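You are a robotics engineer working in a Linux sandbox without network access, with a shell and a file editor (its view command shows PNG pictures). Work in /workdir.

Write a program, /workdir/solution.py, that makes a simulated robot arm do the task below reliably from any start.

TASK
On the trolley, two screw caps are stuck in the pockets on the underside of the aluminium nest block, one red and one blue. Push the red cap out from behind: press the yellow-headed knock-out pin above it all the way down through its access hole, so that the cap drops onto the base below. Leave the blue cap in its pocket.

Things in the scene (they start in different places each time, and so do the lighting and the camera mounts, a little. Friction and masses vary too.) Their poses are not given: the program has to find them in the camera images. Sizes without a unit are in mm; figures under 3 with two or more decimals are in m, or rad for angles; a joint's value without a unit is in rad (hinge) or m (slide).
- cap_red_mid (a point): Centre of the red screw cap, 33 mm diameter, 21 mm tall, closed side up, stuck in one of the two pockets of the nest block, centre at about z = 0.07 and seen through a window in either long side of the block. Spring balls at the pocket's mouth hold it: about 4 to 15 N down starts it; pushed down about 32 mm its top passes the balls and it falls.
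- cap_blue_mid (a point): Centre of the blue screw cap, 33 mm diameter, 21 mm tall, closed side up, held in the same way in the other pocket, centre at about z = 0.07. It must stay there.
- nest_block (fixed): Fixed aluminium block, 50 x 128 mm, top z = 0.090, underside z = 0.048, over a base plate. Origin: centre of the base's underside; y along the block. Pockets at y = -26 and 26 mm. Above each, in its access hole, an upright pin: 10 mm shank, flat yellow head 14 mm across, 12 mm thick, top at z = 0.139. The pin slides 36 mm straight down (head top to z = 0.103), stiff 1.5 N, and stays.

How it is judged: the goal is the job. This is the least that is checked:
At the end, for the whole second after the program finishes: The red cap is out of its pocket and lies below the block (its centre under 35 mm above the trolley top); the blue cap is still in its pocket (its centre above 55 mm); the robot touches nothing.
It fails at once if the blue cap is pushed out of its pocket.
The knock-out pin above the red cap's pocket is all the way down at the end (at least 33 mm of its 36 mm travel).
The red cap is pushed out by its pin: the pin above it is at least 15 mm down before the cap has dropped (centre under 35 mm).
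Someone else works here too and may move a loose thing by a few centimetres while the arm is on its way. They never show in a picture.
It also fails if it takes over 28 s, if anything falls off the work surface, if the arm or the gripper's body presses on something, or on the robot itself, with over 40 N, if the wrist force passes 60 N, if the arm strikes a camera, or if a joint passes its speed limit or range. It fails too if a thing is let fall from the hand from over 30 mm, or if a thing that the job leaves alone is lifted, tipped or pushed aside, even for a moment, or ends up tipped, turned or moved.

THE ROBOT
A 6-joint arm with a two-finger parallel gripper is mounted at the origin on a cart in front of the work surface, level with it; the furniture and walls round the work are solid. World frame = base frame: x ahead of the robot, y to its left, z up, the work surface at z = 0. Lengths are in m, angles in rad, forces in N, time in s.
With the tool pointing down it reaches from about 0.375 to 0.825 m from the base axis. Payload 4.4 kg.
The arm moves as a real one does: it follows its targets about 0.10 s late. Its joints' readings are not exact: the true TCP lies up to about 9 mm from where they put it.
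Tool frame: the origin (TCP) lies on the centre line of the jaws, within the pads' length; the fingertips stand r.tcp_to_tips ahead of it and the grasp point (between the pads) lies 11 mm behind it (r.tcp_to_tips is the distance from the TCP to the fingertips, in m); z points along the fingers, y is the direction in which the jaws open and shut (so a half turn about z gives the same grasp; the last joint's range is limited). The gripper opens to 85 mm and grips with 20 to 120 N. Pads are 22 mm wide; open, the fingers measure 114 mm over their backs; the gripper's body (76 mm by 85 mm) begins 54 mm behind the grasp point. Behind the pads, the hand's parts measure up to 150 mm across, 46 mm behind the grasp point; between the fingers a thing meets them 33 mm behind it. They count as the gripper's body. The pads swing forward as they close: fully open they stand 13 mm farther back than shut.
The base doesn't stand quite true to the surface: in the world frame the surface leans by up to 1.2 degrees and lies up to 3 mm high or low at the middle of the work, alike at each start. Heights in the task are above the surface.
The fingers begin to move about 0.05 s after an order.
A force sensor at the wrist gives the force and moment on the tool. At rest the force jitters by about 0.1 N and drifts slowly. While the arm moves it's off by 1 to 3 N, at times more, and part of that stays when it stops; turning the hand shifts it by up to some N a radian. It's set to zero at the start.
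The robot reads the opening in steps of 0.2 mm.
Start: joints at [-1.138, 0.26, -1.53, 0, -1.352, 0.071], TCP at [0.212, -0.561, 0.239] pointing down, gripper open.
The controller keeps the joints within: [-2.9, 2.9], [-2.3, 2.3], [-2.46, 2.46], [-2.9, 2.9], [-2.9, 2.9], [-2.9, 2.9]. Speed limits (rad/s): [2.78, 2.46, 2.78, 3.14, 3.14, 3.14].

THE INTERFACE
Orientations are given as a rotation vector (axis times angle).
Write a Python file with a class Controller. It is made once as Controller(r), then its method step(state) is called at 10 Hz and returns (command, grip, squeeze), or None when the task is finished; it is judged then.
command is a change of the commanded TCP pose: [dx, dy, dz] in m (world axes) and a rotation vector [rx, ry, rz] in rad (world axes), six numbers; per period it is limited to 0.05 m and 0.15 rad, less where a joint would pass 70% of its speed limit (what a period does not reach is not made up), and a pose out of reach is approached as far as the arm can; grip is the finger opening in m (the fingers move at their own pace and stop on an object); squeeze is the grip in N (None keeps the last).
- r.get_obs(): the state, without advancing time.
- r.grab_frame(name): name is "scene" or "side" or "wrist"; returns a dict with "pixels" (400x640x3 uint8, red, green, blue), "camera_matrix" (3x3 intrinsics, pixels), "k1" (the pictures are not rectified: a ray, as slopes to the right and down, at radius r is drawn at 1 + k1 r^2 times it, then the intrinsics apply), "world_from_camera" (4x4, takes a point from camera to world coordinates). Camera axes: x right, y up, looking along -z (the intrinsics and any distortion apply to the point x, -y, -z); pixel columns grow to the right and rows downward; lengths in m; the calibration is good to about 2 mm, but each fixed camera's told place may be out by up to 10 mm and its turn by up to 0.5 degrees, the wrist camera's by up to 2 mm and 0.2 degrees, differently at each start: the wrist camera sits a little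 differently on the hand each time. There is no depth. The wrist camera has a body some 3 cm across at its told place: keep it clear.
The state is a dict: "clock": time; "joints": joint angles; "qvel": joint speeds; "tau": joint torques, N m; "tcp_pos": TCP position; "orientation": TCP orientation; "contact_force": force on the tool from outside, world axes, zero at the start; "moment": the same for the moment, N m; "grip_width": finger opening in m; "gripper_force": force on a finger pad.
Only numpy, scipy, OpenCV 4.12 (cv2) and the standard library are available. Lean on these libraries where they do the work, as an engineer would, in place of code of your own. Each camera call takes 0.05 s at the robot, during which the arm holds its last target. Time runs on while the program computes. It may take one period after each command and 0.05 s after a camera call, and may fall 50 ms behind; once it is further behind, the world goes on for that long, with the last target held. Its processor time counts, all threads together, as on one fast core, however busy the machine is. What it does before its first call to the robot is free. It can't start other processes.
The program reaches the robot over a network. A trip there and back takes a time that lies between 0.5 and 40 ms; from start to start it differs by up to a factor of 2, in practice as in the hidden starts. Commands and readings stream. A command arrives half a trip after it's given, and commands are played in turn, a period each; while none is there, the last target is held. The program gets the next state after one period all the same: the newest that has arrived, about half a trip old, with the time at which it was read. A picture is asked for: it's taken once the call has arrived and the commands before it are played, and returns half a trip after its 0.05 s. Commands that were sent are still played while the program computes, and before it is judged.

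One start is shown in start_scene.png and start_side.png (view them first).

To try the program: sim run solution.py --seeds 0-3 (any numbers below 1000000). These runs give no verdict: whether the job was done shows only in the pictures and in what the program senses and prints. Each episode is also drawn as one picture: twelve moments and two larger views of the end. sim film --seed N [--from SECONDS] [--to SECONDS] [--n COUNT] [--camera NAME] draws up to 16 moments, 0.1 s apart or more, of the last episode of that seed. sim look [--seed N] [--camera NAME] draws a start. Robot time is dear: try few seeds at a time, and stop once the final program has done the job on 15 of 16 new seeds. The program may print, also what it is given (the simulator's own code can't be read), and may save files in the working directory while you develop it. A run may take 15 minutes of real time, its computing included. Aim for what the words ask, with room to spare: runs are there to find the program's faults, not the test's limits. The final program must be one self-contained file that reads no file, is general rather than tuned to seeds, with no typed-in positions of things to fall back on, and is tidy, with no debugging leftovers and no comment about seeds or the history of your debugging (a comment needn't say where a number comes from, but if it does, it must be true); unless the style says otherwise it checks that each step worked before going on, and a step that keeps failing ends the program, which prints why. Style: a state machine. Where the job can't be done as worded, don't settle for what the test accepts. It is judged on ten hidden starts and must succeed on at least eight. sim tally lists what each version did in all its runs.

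View /workdir/start_scene.png

View /workdir/start_side.png

```bash
cd /workdir; ls -la; sim --help; sim run --help; sim look --help; sim film --help
```

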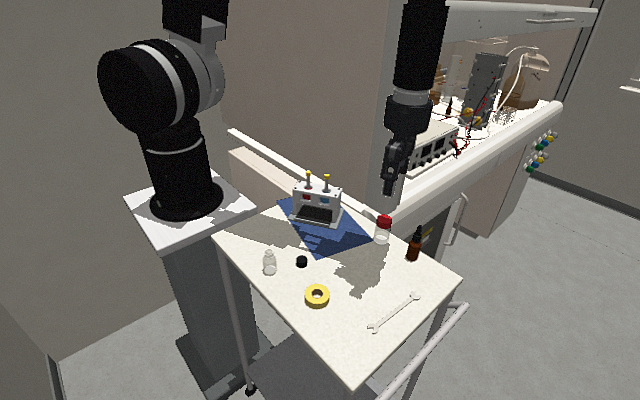

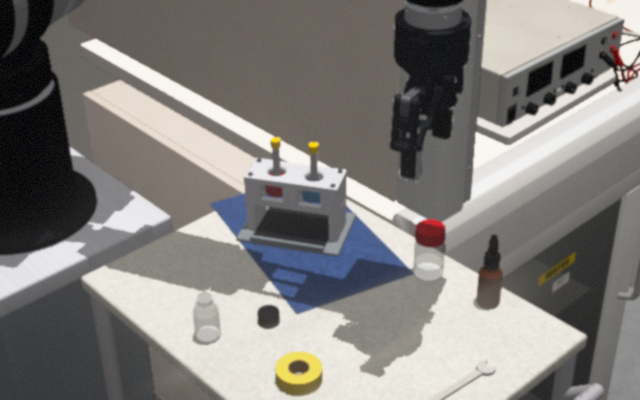

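```text
total 848
drwxr-xr-x  3 agent agent   4096 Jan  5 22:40 .
drwxr-xr-x 23 root  root    4096 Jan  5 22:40 ..
drwxr-xr-x  2 agent agent   4096 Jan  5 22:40 pics
-rw-r--r--  1 agent agent 455692 Jan  1  1970 start_scene.png
-rw-r--r--  1 agent agent 394830 Jan  1  1970 start_side.png
usage: sim [-h] {run,look,film,tally} ...

positional arguments:
  {run,look,film,tally}

options:
  -h, --help            show this help message and exit
usage: sim run [-h] [--seeds SEEDS] [--film] program

positional arguments:
  program

options:
  -h, --help     show this help message and exit
  --seeds SEEDS
  --film
usage: sim look [-h] [--seed SEED] [--camera CAMERA]

options:
  -h, --help       show this help message and exit
  --seed SEED
  --camera CAMERA
usage: sim film [-h] [--seed SEED] [--from START] [--to STOP] [--n N]
                [--camera CAMERA]

options:
  -h, --help       show this help message and exit
  --seed SEED
  --from START
  --to STOP
  --n N
  --camera CAMERA
```

```bash
cd /workdir; mkdir -p dev; cat > probe.py <<'E'
import numpy as np, cv2, pickle, glob
class Controller:
    def __init__(s,r): s.r=r
    def step(s,st):
        n=len(glob.glob('dev/p*.pkl'))
        d={c:s.r.grab_frame(c) for c in('scene','side','wrist')}
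        d['st']=st
        pickle.dump(d,open('dev/p%d_%d.pkl'%(n,int(d['side']['pixels'].sum())%1000),'wb'))
        np.set_printoptions(precision=4,suppress=True)
        if n==0:
            print(st,s.r.tcp_to_tips)
            for c in('scene','side','wrist'): print(c,{k:v for k,v in d[c].items() if k!='pixels'})
        return None
E
sim run probe.py --seeds 0-5; ls dev pics
```

```text
seed 0: ran (1.57 s)
  peaks (forces smoothed over 0.04 s; joint_speed as a share of its limit): {'wrist_N': 0.03, 'joint_speed': 0.0}
  printed:
    {'clock': 0.0, 'joints': array([-1.1378,  0.2605, -1.5304,  0.0001, -1.3517,  0.0713]), 'qvel': array([ 0.0015, -0.0008, -0.0032, -0.0014, -0.0024,  0.0001]), 'tau': array([  0.0364, -56.5238,  36.0655,  -1.3716,   0.0096,   0.0263]), 'tcp_pos': array([ 0.2122, -0.5609,  0.2387]), 'orientation': array([-2.5843,  1.7852,  0.0014]), 'contact_force': array([0., 0., 0.]), 'moment': array([-0.    , -0.0005,  0.0003]), 'gripper_force': 0.0, 'grip_width': 0.08549799999999999} 0.008
    scene {'camera_matrix': array([[315.6696,   0.    , 315.8492],
           [  0.    , 315.6696, 197.6463],
           [  0.    ,   0.    ,   1.    ]]), 'k1': -0.04964981766680303, 'world_from_camera': array([[ 0.7077,  0.3965, -0.5847, -0.2501],
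           [-0.7061,  0.3684, -0.6048, -0.8546],
           [-0.0244,  0.8409,  0.5407,  0.5215],
           [ 0.    ,  0.    ,  0.    ,  1.    ]])}
    side {'camera_matrix': array([[1005.9089,    0.    ,  306.189 ],
           [   0.    , 1005.9089,  192.9838],
           [   0.    ,    0.    ,    1.    ]]), 'k1': 0.001803275818831838, 'world_from_camera': array([[ 0.7313,  0.389 , -0.5602, -0.4915],
           [-0.6818,  0.3971, -0.6144, -1.1515],
           [-0.0165,  0.8313,  0.5556,  0.7953],
           [ 0.    ,  0.    ,  0.    ,  1.    ]])}
    wrist {'camera_matrix': array([[407.9574,   0.    , 316.4406],
           [  0.    , 407.9574, 197.8877],
           [  0.    ,   0.    ,   1.    ]]), 'k1': -0.10201855582468389, 'world_from_camera': array([[-0.9356,  0.3385,  0.1005,  0.2202],
           [-0.3531, -0.8973, -0.2649, -0.6355],
           [ 0.0005, -0.2833,  0.959 ,  0.3734],
           [ 0.    ,  0.    ,  0.    ,  1.    ]])}
seed 1: ran (1.57 s)
  peaks (forces smoothed over 0.04 s; joint_speed as a share of its limit): {'wrist_N': 0.03, 'joint_speed': 0.0}
  printed:
    {'clock': 0.0, 'joints': array([-1.1378,  0.2605, -1.5304,  0.0001, -1.3517,  0.0713]), 'qvel': array([-0.0005,  0.0006, -0.0027, -0.0002,  0.0034,  0.0027]), 'tau': array([  0.0506, -56.6098,  36.098 ,  -1.3619,   0.0821,   0.0611]), 'tcp_pos': array([ 0.2122, -0.5609,  0.2387]), 'orientation': array([-2.5843,  1.7852,  0.0014]), 'contact_force': array([0., 0., 0.]), 'moment': array([0.006 , 0.004 , 0.0023]), 'gripper_force': 0.0, 'grip_width': 0.08549799999999999} 0.008
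    scene {'camera_matrix': array([[315.6696,   0.    , 315.8492],
           [  0.    , 315.6696, 197.6463],
           [  0.    ,   0.    ,   1.    ]]), 'k1': -0.04964981766680303, 'world_from_camera': array([[ 0.7115,  0.375 , -0.5942, -0.2322],
           [-0.7026,  0.3829, -0.5997, -0.8351],
           [ 0.0026,  0.8442,  0.536 ,  0.5203],
           [ 0.    ,  0.    ,  0.    ,  1.    ]])}
    side {'camera_matrix': array([[1005.9089,    0.    ,  306.189 ],
           [   0.    , 1005.9089,  192.9838],
           [   0.    ,    0.    ,    1.    ]]), 'k1': 0.001803275818831838, 'world_from_camera': array([[ 0.737 ,  0.396 , -0.5477, -0.474 ],
           [-0.6758,  0.429 , -0.5993, -1.1468],
           [-0.0023,  0.8119,  0.5838,  0.819 ],
           [ 0.    ,  0.    ,  0.    ,  1.    ]])}
    wrist {'camera_matrix': array([[407.9574,   0.    , 316.4406],
           [  0.    , 407.9574, 197.8877],
           [  0.    ,   0.    ,   1.    ]]), 'k1': -0.10201855582468389, 'world_from_camera': array([[-0.9356,  0.3385,  0.1005,  0.2202],
           [-0.3531, -0.8973, -0.2649, -0.6355],
           [ 0.0005, -0.2833,  0.959 ,  0.3734],
           [ 0.    ,  0.    ,  0.    ,  1.    ]])}
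seed 2: ran (1.57 s)
  peaks (forces smoothed over 0.04 s; joint_speed as a share of its limit): {'wrist_N': 0.03, 'joint_speed': 0.0}
  printed:
    {'clock': 0.0, 'joints': array([-1.1378,  0.2605, -1.5304,  0.0001, -1.3517,  0.0713]), 'qvel': array([-0.0009, -0.0012,  0.0018,  0.001 ,  0.0019, -0.0021]), 'tau': array([  0.0366, -56.6676,  36.063 ,  -1.3729,   0.0156,  -0.0472]), 'tcp_pos': array([ 0.2123, -0.5609,  0.2387]), 'orientation': array([-2.5843,  1.7852,  0.0014]), 'contact_force': array([0., 0., 0.]), 'moment': array([-0.0001,  0.0009,  0.0007]), 'gripper_force': 0.0, 'grip_width': 0.08549799999999999} 0.008
    scene {'camera_matrix': array([[315.6696,   0.    , 315.8492],
           [  0.    , 315.6696, 197.6463],
           [  0.    ,   0.    ,   1.    ]]), 'k1': -0.04964981766680303, 'world_from_camera': array([[ 0.7149,  0.3774, -0.5887, -0.2561],
           [-0.6992,  0.3946, -0.5961, -0.8517],
           [ 0.0074,  0.8378,  0.546 ,  0.526 ],
           [ 0.    ,  0.    ,  0.    ,  1.    ]])}
    side {'camera_matrix': array([[1005.9089,    0.    ,  306.189 ],
           [   0.    , 1005.9089,  192.9838],
           [   0.    ,    0.    ,    1.    ]]), 'k1': 0.001803275818831838, 'world_from_camera': array([[ 0.7457,  0.3708, -0.5535, -0.4678],
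           [-0.6662,  0.4027, -0.6277, -1.1494],
           [-0.0099,  0.8369,  0.5473,  0.8149],
           [ 0.    ,  0.    ,  0.    ,  1.    ]])}
    wrist {'camera_matrix': array([[407.9574,   0.    , 316.4406],
           [  0.    , 407.9574, 197.8877],
           [  0.    ,   0.    ,   1.    ]]), 'k1': -0.10201855582468389, 'world_from_camera': array([[-0.9356,  0.3385,  0.1005,  0.2202],
           [-0.3531, -0.8973, -0.2649, -0.6355],
           [ 0.0005, -0.2833,  0.959 ,  0.3734],
           [ 0.    ,  0.    ,  0.    ,  1.    ]])}
seed 3: ran (1.56 s)
  peaks (forces smoothed over 0.04 s; joint_speed as a share of its limit): {'wrist_N': 0.03, 'joint_speed': 0.0}
  printed:
    {'clock': 0.0, 'joints': array([-1.1378,  0.2605, -1.5304,  0.0001, -1.3517,  0.0713]), 'qvel': array([-0.0014,  0.0016,  0.0002,  0.0016, -0.0005, -0.0014]), 'tau': array([ -0.0183, -56.7647,  36.0482,  -1.2994,   0.0465,  -0.0094]), 'tcp_pos': array([ 0.2123, -0.5609,  0.2387]), 'orientation': array([-2.5843,  1.7852,  0.0014]), 'contact_force': array([0., 0., 0.]), 'moment': array([-0.0048,  0.0007,  0.0036]), 'gripper_force': 0.0, 'grip_width': 0.08549799999999999} 0.008
    scene {'camera_matrix': array([[315.6696,   0.    , 315.8492],
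           [  0.    , 315.6696, 197.6463],
           [  0.    ,   0.    ,   1.    ]]), 'k1': -0.04964981766680303, 'world_from_camera': array([[ 0.7407,  0.3422, -0.5782, -0.2453],
           [-0.6711,  0.4165, -0.6133, -0.8391],
           [ 0.031 ,  0.8423,  0.5382,  0.5306],
           [ 0.    ,  0.    ,  0.    ,  1.    ]])}
    side {'camera_matrix': array([[1005.9089,    0.    ,  306.189 ],
           [   0.    , 1005.9089,  192.9838],
           [   0.    ,    0.    ,    1.    ]]), 'k1': 0.001803275818831838, 'world_from_camera': array([[ 0.7538,  0.3465, -0.5583, -0.4921],
           [-0.6561,  0.4436, -0.6105, -1.1501],
           [ 0.0361,  0.8265,  0.5618,  0.8121],
           [ 0.    ,  0.    ,  0.    ,  1.    ]])}
    wrist {'camera_matrix': array([[407.9574,   0.    , 316.4406],
           [  0.    , 407.9574, 197.8877],
           [  0.    ,   0.    ,   1.    ]]), 'k1': -0.10201855582468389, 'world_from_camera': array([[-0.9356,  0.3385,  0.1005,  0.2202],
           [-0.3531, -0.8973, -0.2649, -0.6355],
           [ 0.0005, -0.2833,  0.959 ,  0.3734],
           [ 0.    ,  0.    ,  0.    ,  1.    ]])}
seed 4: ran (1.57 s)
  peaks (forces smoothed over 0.04 s; joint_speed as a share of its limit): {'wrist_N': 0.03, 'joint_speed': 0.0}
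seed 5: ran (1.54 s)
  peaks (forces smoothed over 0.04 s; joint_speed as a share of its limit): {'wrist_N': 0.03, 'joint_speed': 0.0}
6 run
dev:
p0_625.pkl
p0_68.pkl
p0_76.pkl
p0_95.pkl
p4_225.pkl
p4_600.pkl

pics:
```

```bash
cd /workdir; cat > dev/m.py <<'E'
import pickle,glob,cv2,numpy as np
D=[pickle.load(open(f,'rb')) for f in sorted(glob.glob('dev/p*.pkl'))]
for c in('side','wrist','scene'):
    I=[d[c]['pixels'][...,::-1] for d in D]
    cv2.imwrite(f'dev/{c}.png',np.vstack([np.hstack(I[i:i+2]) for i in(0,2,4)]))
E
python3 dev/m.py
```

View /workdir/dev/side.png

View /workdir/dev/wrist.png

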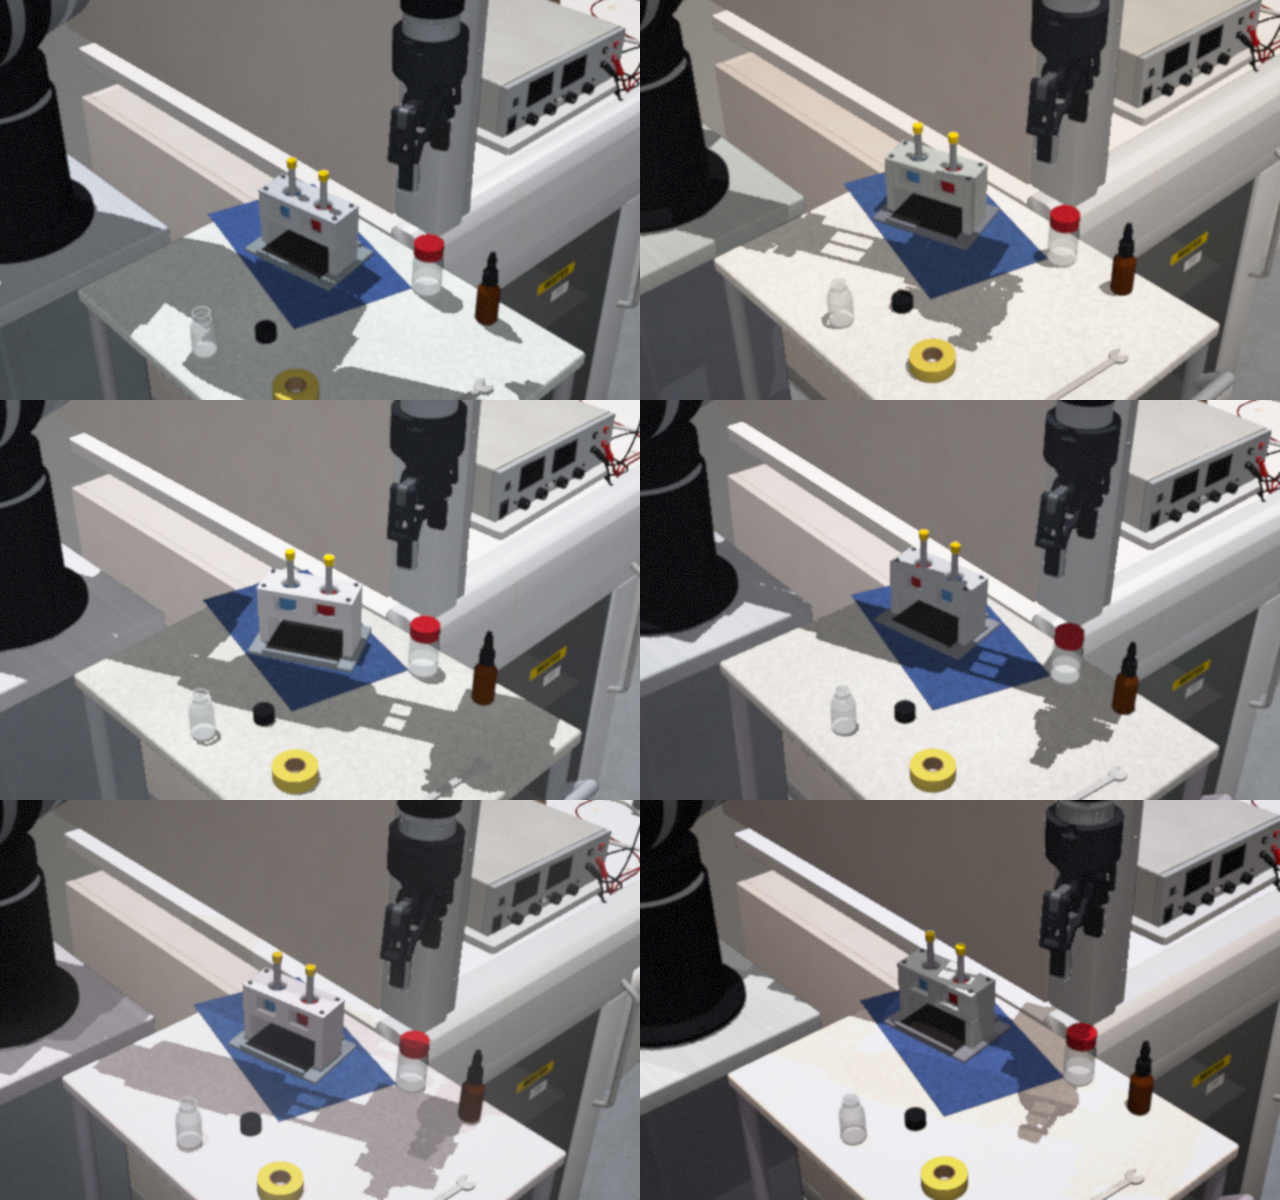

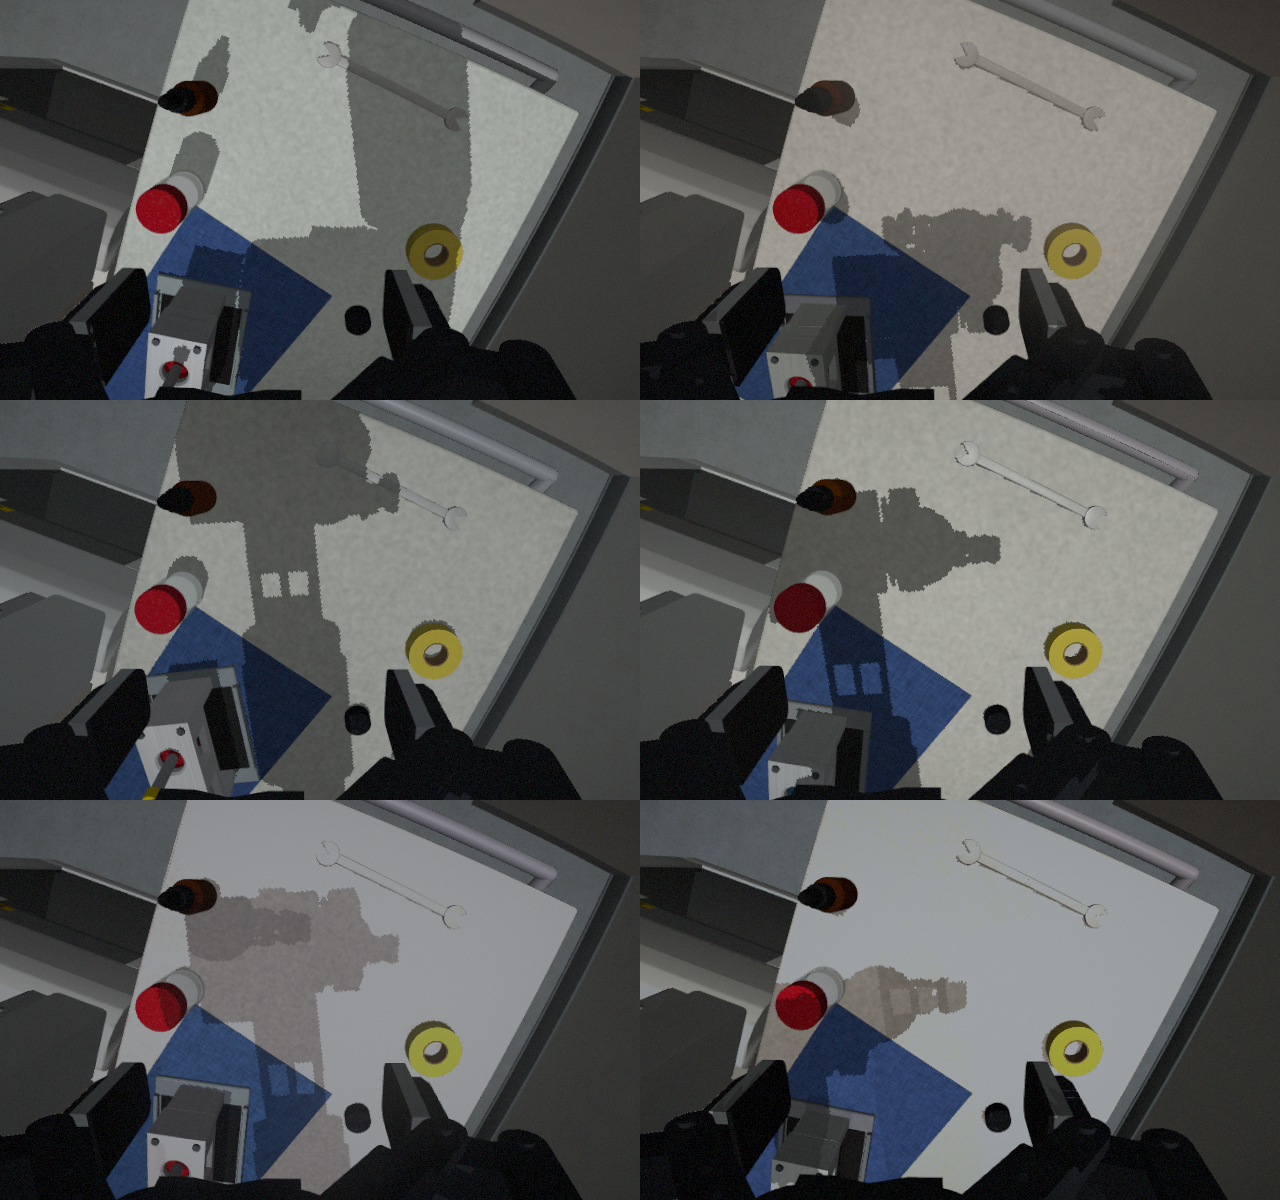

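```bash
cd /workdir; cat > dev/vis.py <<'E'
"""Knock the red cap out of the nest block by pressing its pin with the shut fingertips."""
from itertools import combinations

import cv2
import numpy as np
from scipy.optimize import least_squares
from scipy.spatial.transform import Rotation

UP = np.array([0.0, 0.0, 1.0])

# The nest block (m). A pin's position is the centre of its head.
PIN_SPACING = 0.052
PIN_TRAVEL = 0.036
HEAD_DIAMETER = 0.014
HEAD_THICKNESS = 0.012
HEAD_Z = 0.139 - HEAD_THICKNESS / 2
CAP_Z = 0.070
CAP_RADIUS = 0.0165
BLOCK_HALF_WIDTH = 0.025

# OpenCV HSV ranges.
COLOURS = {
    "yellow": [((18, 110, 45), (38, 255, 255))],
    "red": [((0, 110, 25), (7, 255, 255)), ((168, 110, 25), (180, 255, 255))],
    "blue": [((92, 70, 30), (118, 255, 255))],
}


class View:
    """One picture with its camera model."""

    def __init__(self, frame):
        self.hsv = cv2.cvtColor(cv2.GaussianBlur(frame["pixels"], (3, 3), 0), cv2.COLOR_RGB2HSV)
        self.matrix = np.asarray(frame["camera_matrix"], float)
        self.distortion = np.array([frame["k1"], 0.0, 0.0, 0.0])
        pose = np.asarray(frame["world_from_camera"], float)
        self.origin = pose[:3, 3]
        self.axes = pose[:3, :3] * [1, -1, -1]

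    def project(self, points):
        local = (np.reshape(points, (-1, 3)) - self.origin) @ self.axes
        pixels, _ = cv2.projectPoints(local, np.zeros(3), np.zeros(3), self.matrix, self.distortion)
        return pixels.reshape(-1, 2)

    def at_height(self, pixel, z):
        """The point at height z on a pixel's ray."""
        slopes = cv2.undistortPoints(np.reshape(pixel, (1, 1, 2)), self.matrix, self.distortion)
        ray = self.axes @ np.append(slopes, 1.0)
        return self.origin + ray * (z - self.origin[2]) / ray[2]

    def scale(self, point):
        """Pixels per metre at a point; negative behind the camera."""
        return self.matrix[0, 0] / ((point - self.origin) @ self.axes[:, 2])

    def mask(self, colour):
        return np.bitwise_or.reduce([cv2.inRange(self.hsv, *span) for span in COLOURS[colour]])

    def area(self, colour, corners):
        """Apparent area (m^2) of a colour inside the outline of some world points."""
        region = np.zeros(self.hsv.shape[:2], np.uint8)
        outline = cv2.convexHull(np.round(self.project(corners)).astype(np.int32))
        cv2.fillConvexPoly(region, outline, 255)
        return cv2.countNonZero(region & self.mask(colour)) / self.scale(np.mean(corners, 0)) ** 2

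    def heads(self, z):
        """Centres of the yellow blobs that have the size of a pin head at height z."""
        _, _, stats, centres = cv2.connectedComponentsWithStats(self.mask("yellow"))
        found = []
        for (_, _, width, height, area), centre in zip(stats[1:], centres[1:]):
            size = HEAD_DIAMETER * self.scale(self.at_height(centre, z))
            if 0.4 * size**2 < area and max(width, height) < 1.6 * size + 2:
                found.append(centre)
        return found


def across(pins):
    """Level unit vector square to the line of the pins."""
    normal = np.cross(pins[1] - pins[0], UP)
    return normal / np.linalg.norm(normal)


def window_colour(view, pins, index):
    """Colour of the cap seen in the window below a raised pin's position, or None."""
    normal = across(pins)
    normal *= np.sign(normal @ (view.origin - pins[index]))
    along = np.cross(UP, normal)
    centre = pins[index] + (CAP_Z - HEAD_Z) * UP + BLOCK_HALF_WIDTH * normal
    corners = [centre + a * along + h * UP for a in (-0.016, 0.016) for h in (-0.010, 0.014)]
    red, blue = view.area("red", corners), view.area("blue", corners)
    print('   win',index,round(red*1e6),round(blue*1e6)) #DBG
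    if max(red, blue) < max(25e-6, 3 * min(red, blue)):
        return None
    return "red" if red > blue else "blue"


def find_pins(view):
    """Rough positions of the red cap's pin and the blue cap's pin from a fixed camera, or None."""
    points = [view.at_height(pixel, HEAD_Z) for pixel in view.heads(HEAD_Z)]
    for pair in map(np.array, combinations(points, 2)):
        if abs(np.linalg.norm(pair[1] - pair[0]) - PIN_SPACING) < 0.010:
            colours = [window_colour(view, pair, index) for index in (0, 1)]
            if set(colours) == {"red", "blue"}:
                return pair if colours[0] == "red" else pair[::-1]
    return None
E
cat > dev/t.py <<'E'
import pickle,glob
from vis import *
np.set_printoptions(precision=4,suppress=True)
for f in sorted(glob.glob('dev/p*.pkl')):
    d=pickle.load(open(f,'rb'))
    for c in('side','scene'):
        v=View(d[c]);p=find_pins(v)
        print(f,c,len(v.heads(HEAD_Z)),None if p is None else (p.ravel(),np.linalg.norm(p[0]-p[1]),np.linalg.norm(p[:,:2],axis=1)))
E
python3 dev/t.py
```

```text
   win 0 0 144
   win 1 105 0
dev/p0_625.pkl side 2 (array([ 0.2651, -0.3513,  0.133 ,  0.2562, -0.2998,  0.133 ]), np.float64(0.05223610389012106), array([0.4401, 0.3944]))
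   win 0 0 129
   win 1 128 0
dev/p0_625.pkl scene 7 (array([ 0.247 , -0.3622,  0.133 ,  0.2393, -0.3103,  0.133 ]), np.float64(0.05249629696161868), array([0.4384, 0.3918]))
   win 0 0 188
   win 1 163 0
dev/p0_68.pkl side 2 (array([ 0.2577, -0.3594,  0.133 ,  0.2397, -0.3117,  0.133 ]), np.float64(0.050974163962724466), array([0.4422, 0.3932]))
   win 0 0 199
   win 1 196 0
dev/p0_68.pkl scene 5 (array([ 0.2619, -0.3489,  0.133 ,  0.2459, -0.2998,  0.133 ]), np.float64(0.051700346945372906), array([0.4363, 0.3877]))
   win 0 0 274
   win 1 202 0
dev/p0_76.pkl side 2 (array([ 0.247 , -0.384 ,  0.133 ,  0.2215, -0.3402,  0.133 ]), np.float64(0.05072152516295255), array([0.4566, 0.4059]))
   win 0 0 234
   win 1 153 0
dev/p0_76.pkl scene 5 (array([ 0.2661, -0.3757,  0.133 ,  0.2418, -0.3288,  0.133 ]), np.float64(0.05284154199580944), array([0.4604, 0.4081]))
   win 0 110 0
   win 1 0 164
dev/p0_95.pkl side 2 (array([ 0.2497, -0.2897,  0.133 ,  0.2609, -0.3395,  0.133 ]), np.float64(0.05104716872943875), array([0.3824, 0.4282]))
   win 0 124 0
   win 1 0 159
dev/p0_95.pkl scene 8 (array([ 0.2443, -0.2835,  0.133 ,  0.2558, -0.3327,  0.133 ]), np.float64(0.05052105104219017), array([0.3742, 0.4196]))
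   win 0 0 118
   win 1 77 0
dev/p4_225.pkl side 2 (array([ 0.2449, -0.3718,  0.133 ,  0.2323, -0.3225,  0.133 ]), np.float64(0.05084510416086489), array([0.4452, 0.3974]))
   win 0 0 97
   win 1 79 0
dev/p4_225.pkl scene 5 (array([ 0.2497, -0.3613,  0.133 ,  0.2373, -0.3107,  0.133 ]), np.float64(0.05209091025855093), array([0.4392, 0.391 ]))
   win 0 0 107
   win 1 96 0
dev/p4_600.pkl side 2 (array([ 0.2631, -0.3209,  0.133 ,  0.2547, -0.2692,  0.133 ]), np.float64(0.052328351845738766), array([0.4149, 0.3706]))
   win 0 0 121
   win 1 113 0
dev/p4_600.pkl scene 5 (array([ 0.2588, -0.3317,  0.133 ,  0.2503, -0.2805,  0.133 ]), np.float64(0.05187163011893372), array([0.4207, 0.3759]))
```

```bash
cd /workdir; grep -v '#DBG' dev/vis.py > solution.py; python3 - <<'E'
s=open('solution.py').read()
s=s.replace('''# OpenCV HSV''','''# Motion (m, rad, s, N). Clearances are of the fingertips over a raised pin head.
PERIOD = 0.1
MOVE_SPEED = 0.15
TURN_SPEED = 0.6
LOOK_CLEARANCE = 0.060
HOVER_CLEARANCE = 0.015
PRESS_SPEED = 0.020
CREEP_SPEED = 0.003
CREEP_LENGTH = 0.005
OVERTRAVEL = 0.007
STOP_FORCE = 24.0
SIDE_FORCE = 15.0
MAX_TRIES = 3
TIME_LIMIT = 27.0

# OpenCV HSV''')
s+='''

def refine_pins(view, guess):
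    """Both pins from a close picture, their known spacing giving the depth, or None."""
    def pair(pose):
        half = PIN_SPACING / 2 * np.array([np.cos(pose[3]), np.sin(pose[3]), 0.0])
        return np.array([pose[:3] - half, pose[:3] + half])

    line = guess[1] - guess[0]
    start = np.append(guess.mean(0), np.arctan2(line[1], line[0]))
    for pixels in permutations(view.heads(HEAD_Z), 2):
        fit = least_squares(lambda pose: (view.project(pair(pose)) - pixels).ravel(), start,
                            method="lm", max_nfev=60)
        change = np.abs(fit.x - start)
        if fit.cost < 1.0 and np.all(change < [0.045, 0.045, 0.020, 0.25]):
            return pair(fit.x)
    return None


def pin_travel(view, raised):
    """How far the head first seen at `raised` by the same fixed camera has sunk, or None."""
    depths = np.arange(-0.005, PIN_TRAVEL + 0.005, 0.0001)
    track = view.project(raised - np.outer(depths, UP))
    for pixel in view.heads(HEAD_Z):
        miss = np.linalg.norm(track - pixel, axis=1) / view.scale(raised)
        if miss.min() < 0.004:
            return depths[miss.argmin()]
    return None


def red_on_base(view, pins):
    """Whether the red cap shows in the gap under the block."""
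    foot = pins.mean(0) * [1, 1, 0]
    normal = across(pins)
    normal *= np.sign(normal @ (view.origin - foot))
    along = np.cross(UP, normal)
    corners = [foot + a * along + BLOCK_HALF_WIDTH * normal + z * UP
               for a in (-0.06, 0.06) for z in (-0.020, 0.046)]
    return view.area("red", corners) > 60e-6


class StepFailed(Exception):
    """A state's check failed; `resume` is the state to try again from."""

    def __init__(self, reason, resume):
        super().__init__(reason)
        self.resume = resume


class Controller:
    """State machine: locate -> survey -> align -> press -> retract -> verify.

    Each state is a generator that yields one command a period and returns the next state.
    """

    def __init__(self, r):
        self.r = r
        self.obs = None
        self.grip = 0.085
        self.sightings = {}  # fixed camera -> raised pins as it saw them, red first
        self.pins = None     # best estimate of the raised pins, red first
        self.attitude = None
        self.failures = Counter()
        self.enter(self.locate)

    def enter(self, state):
        self.state = state
        self.commands = state() if state else None

    def step(self, state):
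        self.obs = state
        while self.state:
            name = self.state.__name__
            if state["clock"] > TIME_LIMIT:
                print(f"Gave up in {name}: out of time")
                return None
            try:
                return next(self.commands), self.grip, 60.0
            except StopIteration as finished:
                self.enter(finished.value)
            except StepFailed as failure:
                self.failures[name] += 1
                give_up = self.failures[name] >= MAX_TRIES
                print(f"{'Gave up' if give_up else 'Failed'} in {name}: {failure}")
                self.enter(None if give_up else failure.resume)
        return None

    # Motion

    def above(self, pin, clearance):
        """TCP position that puts the shut fingertips `clearance` over a raised pin's top."""
        return pin + (HEAD_THICKNESS / 2 + clearance + self.r.tcp_to_tips) * UP

    def offset_to(self, position):
        turn = self.attitude * Rotation.from_rotvec(self.obs["orientation"]).inv()
        return np.append(position - self.obs["tcp_pos"], turn.as_rotvec())

    def hold(self, periods):
        for _ in range(periods):
            yield np.zeros(6)

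    def move(self, position):
        """Go smoothly in a straight line from rest to rest, and check the arrival."""
        offset = self.offset_to(position)
        duration = max(np.linalg.norm(offset[:3]) / MOVE_SPEED, np.linalg.norm(offset[3:]) / TURN_SPEED)
        phase = np.linspace(0, np.pi, int(duration / PERIOD) + 4)
        for share in np.diff(-np.cos(phase) / 2):
            yield share * offset
        yield from self.hold(4)
        miss = np.linalg.norm(self.offset_to(position)[:3])
        if miss > 0.003:
            raise StepFailed(f"the arm stopped {miss * 1000:.0f} mm from its goal", self.state)

    # States

    def locate(self):
        """Find the pins, and which is over the red cap, with the fixed cameras."""
        yield from self.hold(1)
        found = {name: find_pins(View(self.r.grab_frame(name))) for name in ("side", "scene")}
        self.sightings = {name: pins for name, pins in found.items() if pins is not None}
        seen = list(self.sightings.values())
        if not seen:
            raise StepFailed("no pair of pins over a red and a blue cap in view", self.locate)
        if across(seen[0]) @ across(seen[-1]) < 0.9:
            raise StepFailed("the cameras disagree about the red cap", self.locate)
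        self.pins = np.mean(seen, axis=0)

        # The jaws open across the block, so that their linkage clears the other pin;
        # the wrist camera stays on the side away from the base.
        x_axis = np.cross(UP, across(self.pins))
        x_axis *= np.sign(x_axis @ self.pins.mean(0))
        self.attitude = Rotation.from_matrix(np.column_stack([x_axis, np.cross(-UP, x_axis), -UP]))
        return self.survey

    def survey(self):
        """Measure both pins with the wrist camera, looking between the open fingers."""
        self.grip = 0.085
        yield from self.move(self.above(self.pins.mean(0), LOOK_CLEARANCE))
        pins = refine_pins(View(self.r.grab_frame("wrist")), self.pins)
        if pins is None:
            raise StepFailed("the wrist camera does not see both pins", self.survey)
        self.pins = pins
        return self.align

    def align(self):
        """Shut the fingers just over the red cap's pin and trim the aim from there."""
        self.grip = 0.0
        yield from self.move(self.above(self.pins[0], HOVER_CLEARANCE))
        for _ in range(10):
            if self.obs["grip_width"] < 0.002:
                break
            yield from self.hold(1)
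        else:
            raise StepFailed("the fingers do not shut", self.align)
        view = View(self.r.grab_frame("wrist"))
        z = self.pins[0, 2]
        for pixel in view.heads(z):
            shift = view.at_height(pixel, z) - self.pins[0]
            if np.linalg.norm(shift) < 0.008:
                self.pins = self.pins + shift
                return self.press
        raise StepFailed("the red cap's pin is not under the fingertips", self.survey)

    def press(self):
        """Push straight down, creeping at the end, until the pin meets its stop."""
        yield from self.move(self.above(self.pins[0], 0.006))
        top = self.above(self.pins[0], 0.0)[2]
        tare = np.array(self.obs["contact_force"])
        while True:
            force = self.obs["contact_force"] - tare
            depth = top - self.obs["tcp_pos"][2]
            if force[2] > STOP_FORCE or np.linalg.norm(force[:2]) > SIDE_FORCE or depth > PIN_TRAVEL + OVERTRAVEL:
                return self.retract
            speed = np.clip((PIN_TRAVEL - CREEP_LENGTH - depth) / 0.3, CREEP_SPEED, PRESS_SPEED)
            yield np.append(-speed * PERIOD * UP, np.zeros(3))

    def retract(self):
        """Lift straight off the pin."""
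        yield from self.move(self.above(self.pins[0], LOOK_CLEARANCE))
        return self.verify

    def verify(self):
        """Check the pin and both caps in the best fixed camera that saw them at the start."""
        yield from self.hold(1)
        name, pins = next(iter(self.sightings.items()))
        view = View(self.r.grab_frame(name))
        travel = pin_travel(view, pins[0])
        if travel is None:
            raise StepFailed("the pressed pin is not in view", self.verify)
        if travel < PIN_TRAVEL - 0.002:
            raise StepFailed(f"the pin is only {travel * 1000:.1f} mm down", self.press)
        if window_colour(view, pins, 0) == "red" or not red_on_base(view, pins):
            raise StepFailed("the red cap is not seen lying under the block", self.verify)
        if window_colour(view, pins, 1) != "blue":
            raise StepFailed("the blue cap is not seen in its pocket", self.verify)
        print(f"Done: pin {travel * 1000:.1f} mm down, red cap on the base, blue cap in its pocket")
        return None
'''
s=s.replace("from itertools import combinations","from collections import Counter\nfrom itertools import combinations, permutations")
open('solution.py','w').write(s)
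E
cat > dev/tail.py <<'E'

import pickle
np.set_printoptions(precision=4,suppress=True,linewidth=200)
_C=Controller
class _R:
    def __init__(s,r): s.r=r; s.tcp_to_tips=r.tcp_to_tips; s.frames=[]
    def grab_frame(s,n):
        f=s.r.grab_frame(n); s.frames.append((n,f)); return f
class Controller(_C):
    def __init__(s,r):
        s.log=[]; super().__init__(_R(r))
    def enter(s,st):
        if s.obs is not None: print(round(s.obs['clock'],2),st and st.__name__,None if s.pins is None else s.pins[0],'q3',round(s.obs['joints'][2],3))
        super().enter(st)
    def step(s,st):
        o=super().step(st)
        s.log.append((s.state and s.state.__name__,st,s.pins))
        if o is None:
            n='dev/r%d.pkl'%(int(s.r.frames[0][1]['pixels'].sum())%100000); print(n)
            pickle.dump((s.log,s.r.frames),open(n,'wb'))
        return o
E
cat solution.py dev/tail.py > dbg.py; sim run dbg.py --seeds 0; ls pics
```

```text
seed 0: stopped at 0.96 s: the arm or the gripper's body pressed on something with over 40 N (arm wrist1 on flow_alarm c0) (0.96 s)
  peaks (forces smoothed over 0.04 s; joint_speed as a share of its limit): {'wrist_N': 3.32, 'joint_speed': 0.16}
  printed:
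    0.08 survey [ 0.2565 -0.3799  0.133 ] q3 -1.53
seed 0 drawn, picture: /workdir/pics/film_7_0.png
1 run
film_7_0.png
```

View /workdir/pics/film_7_0.png

View /workdir/dev/scene.png

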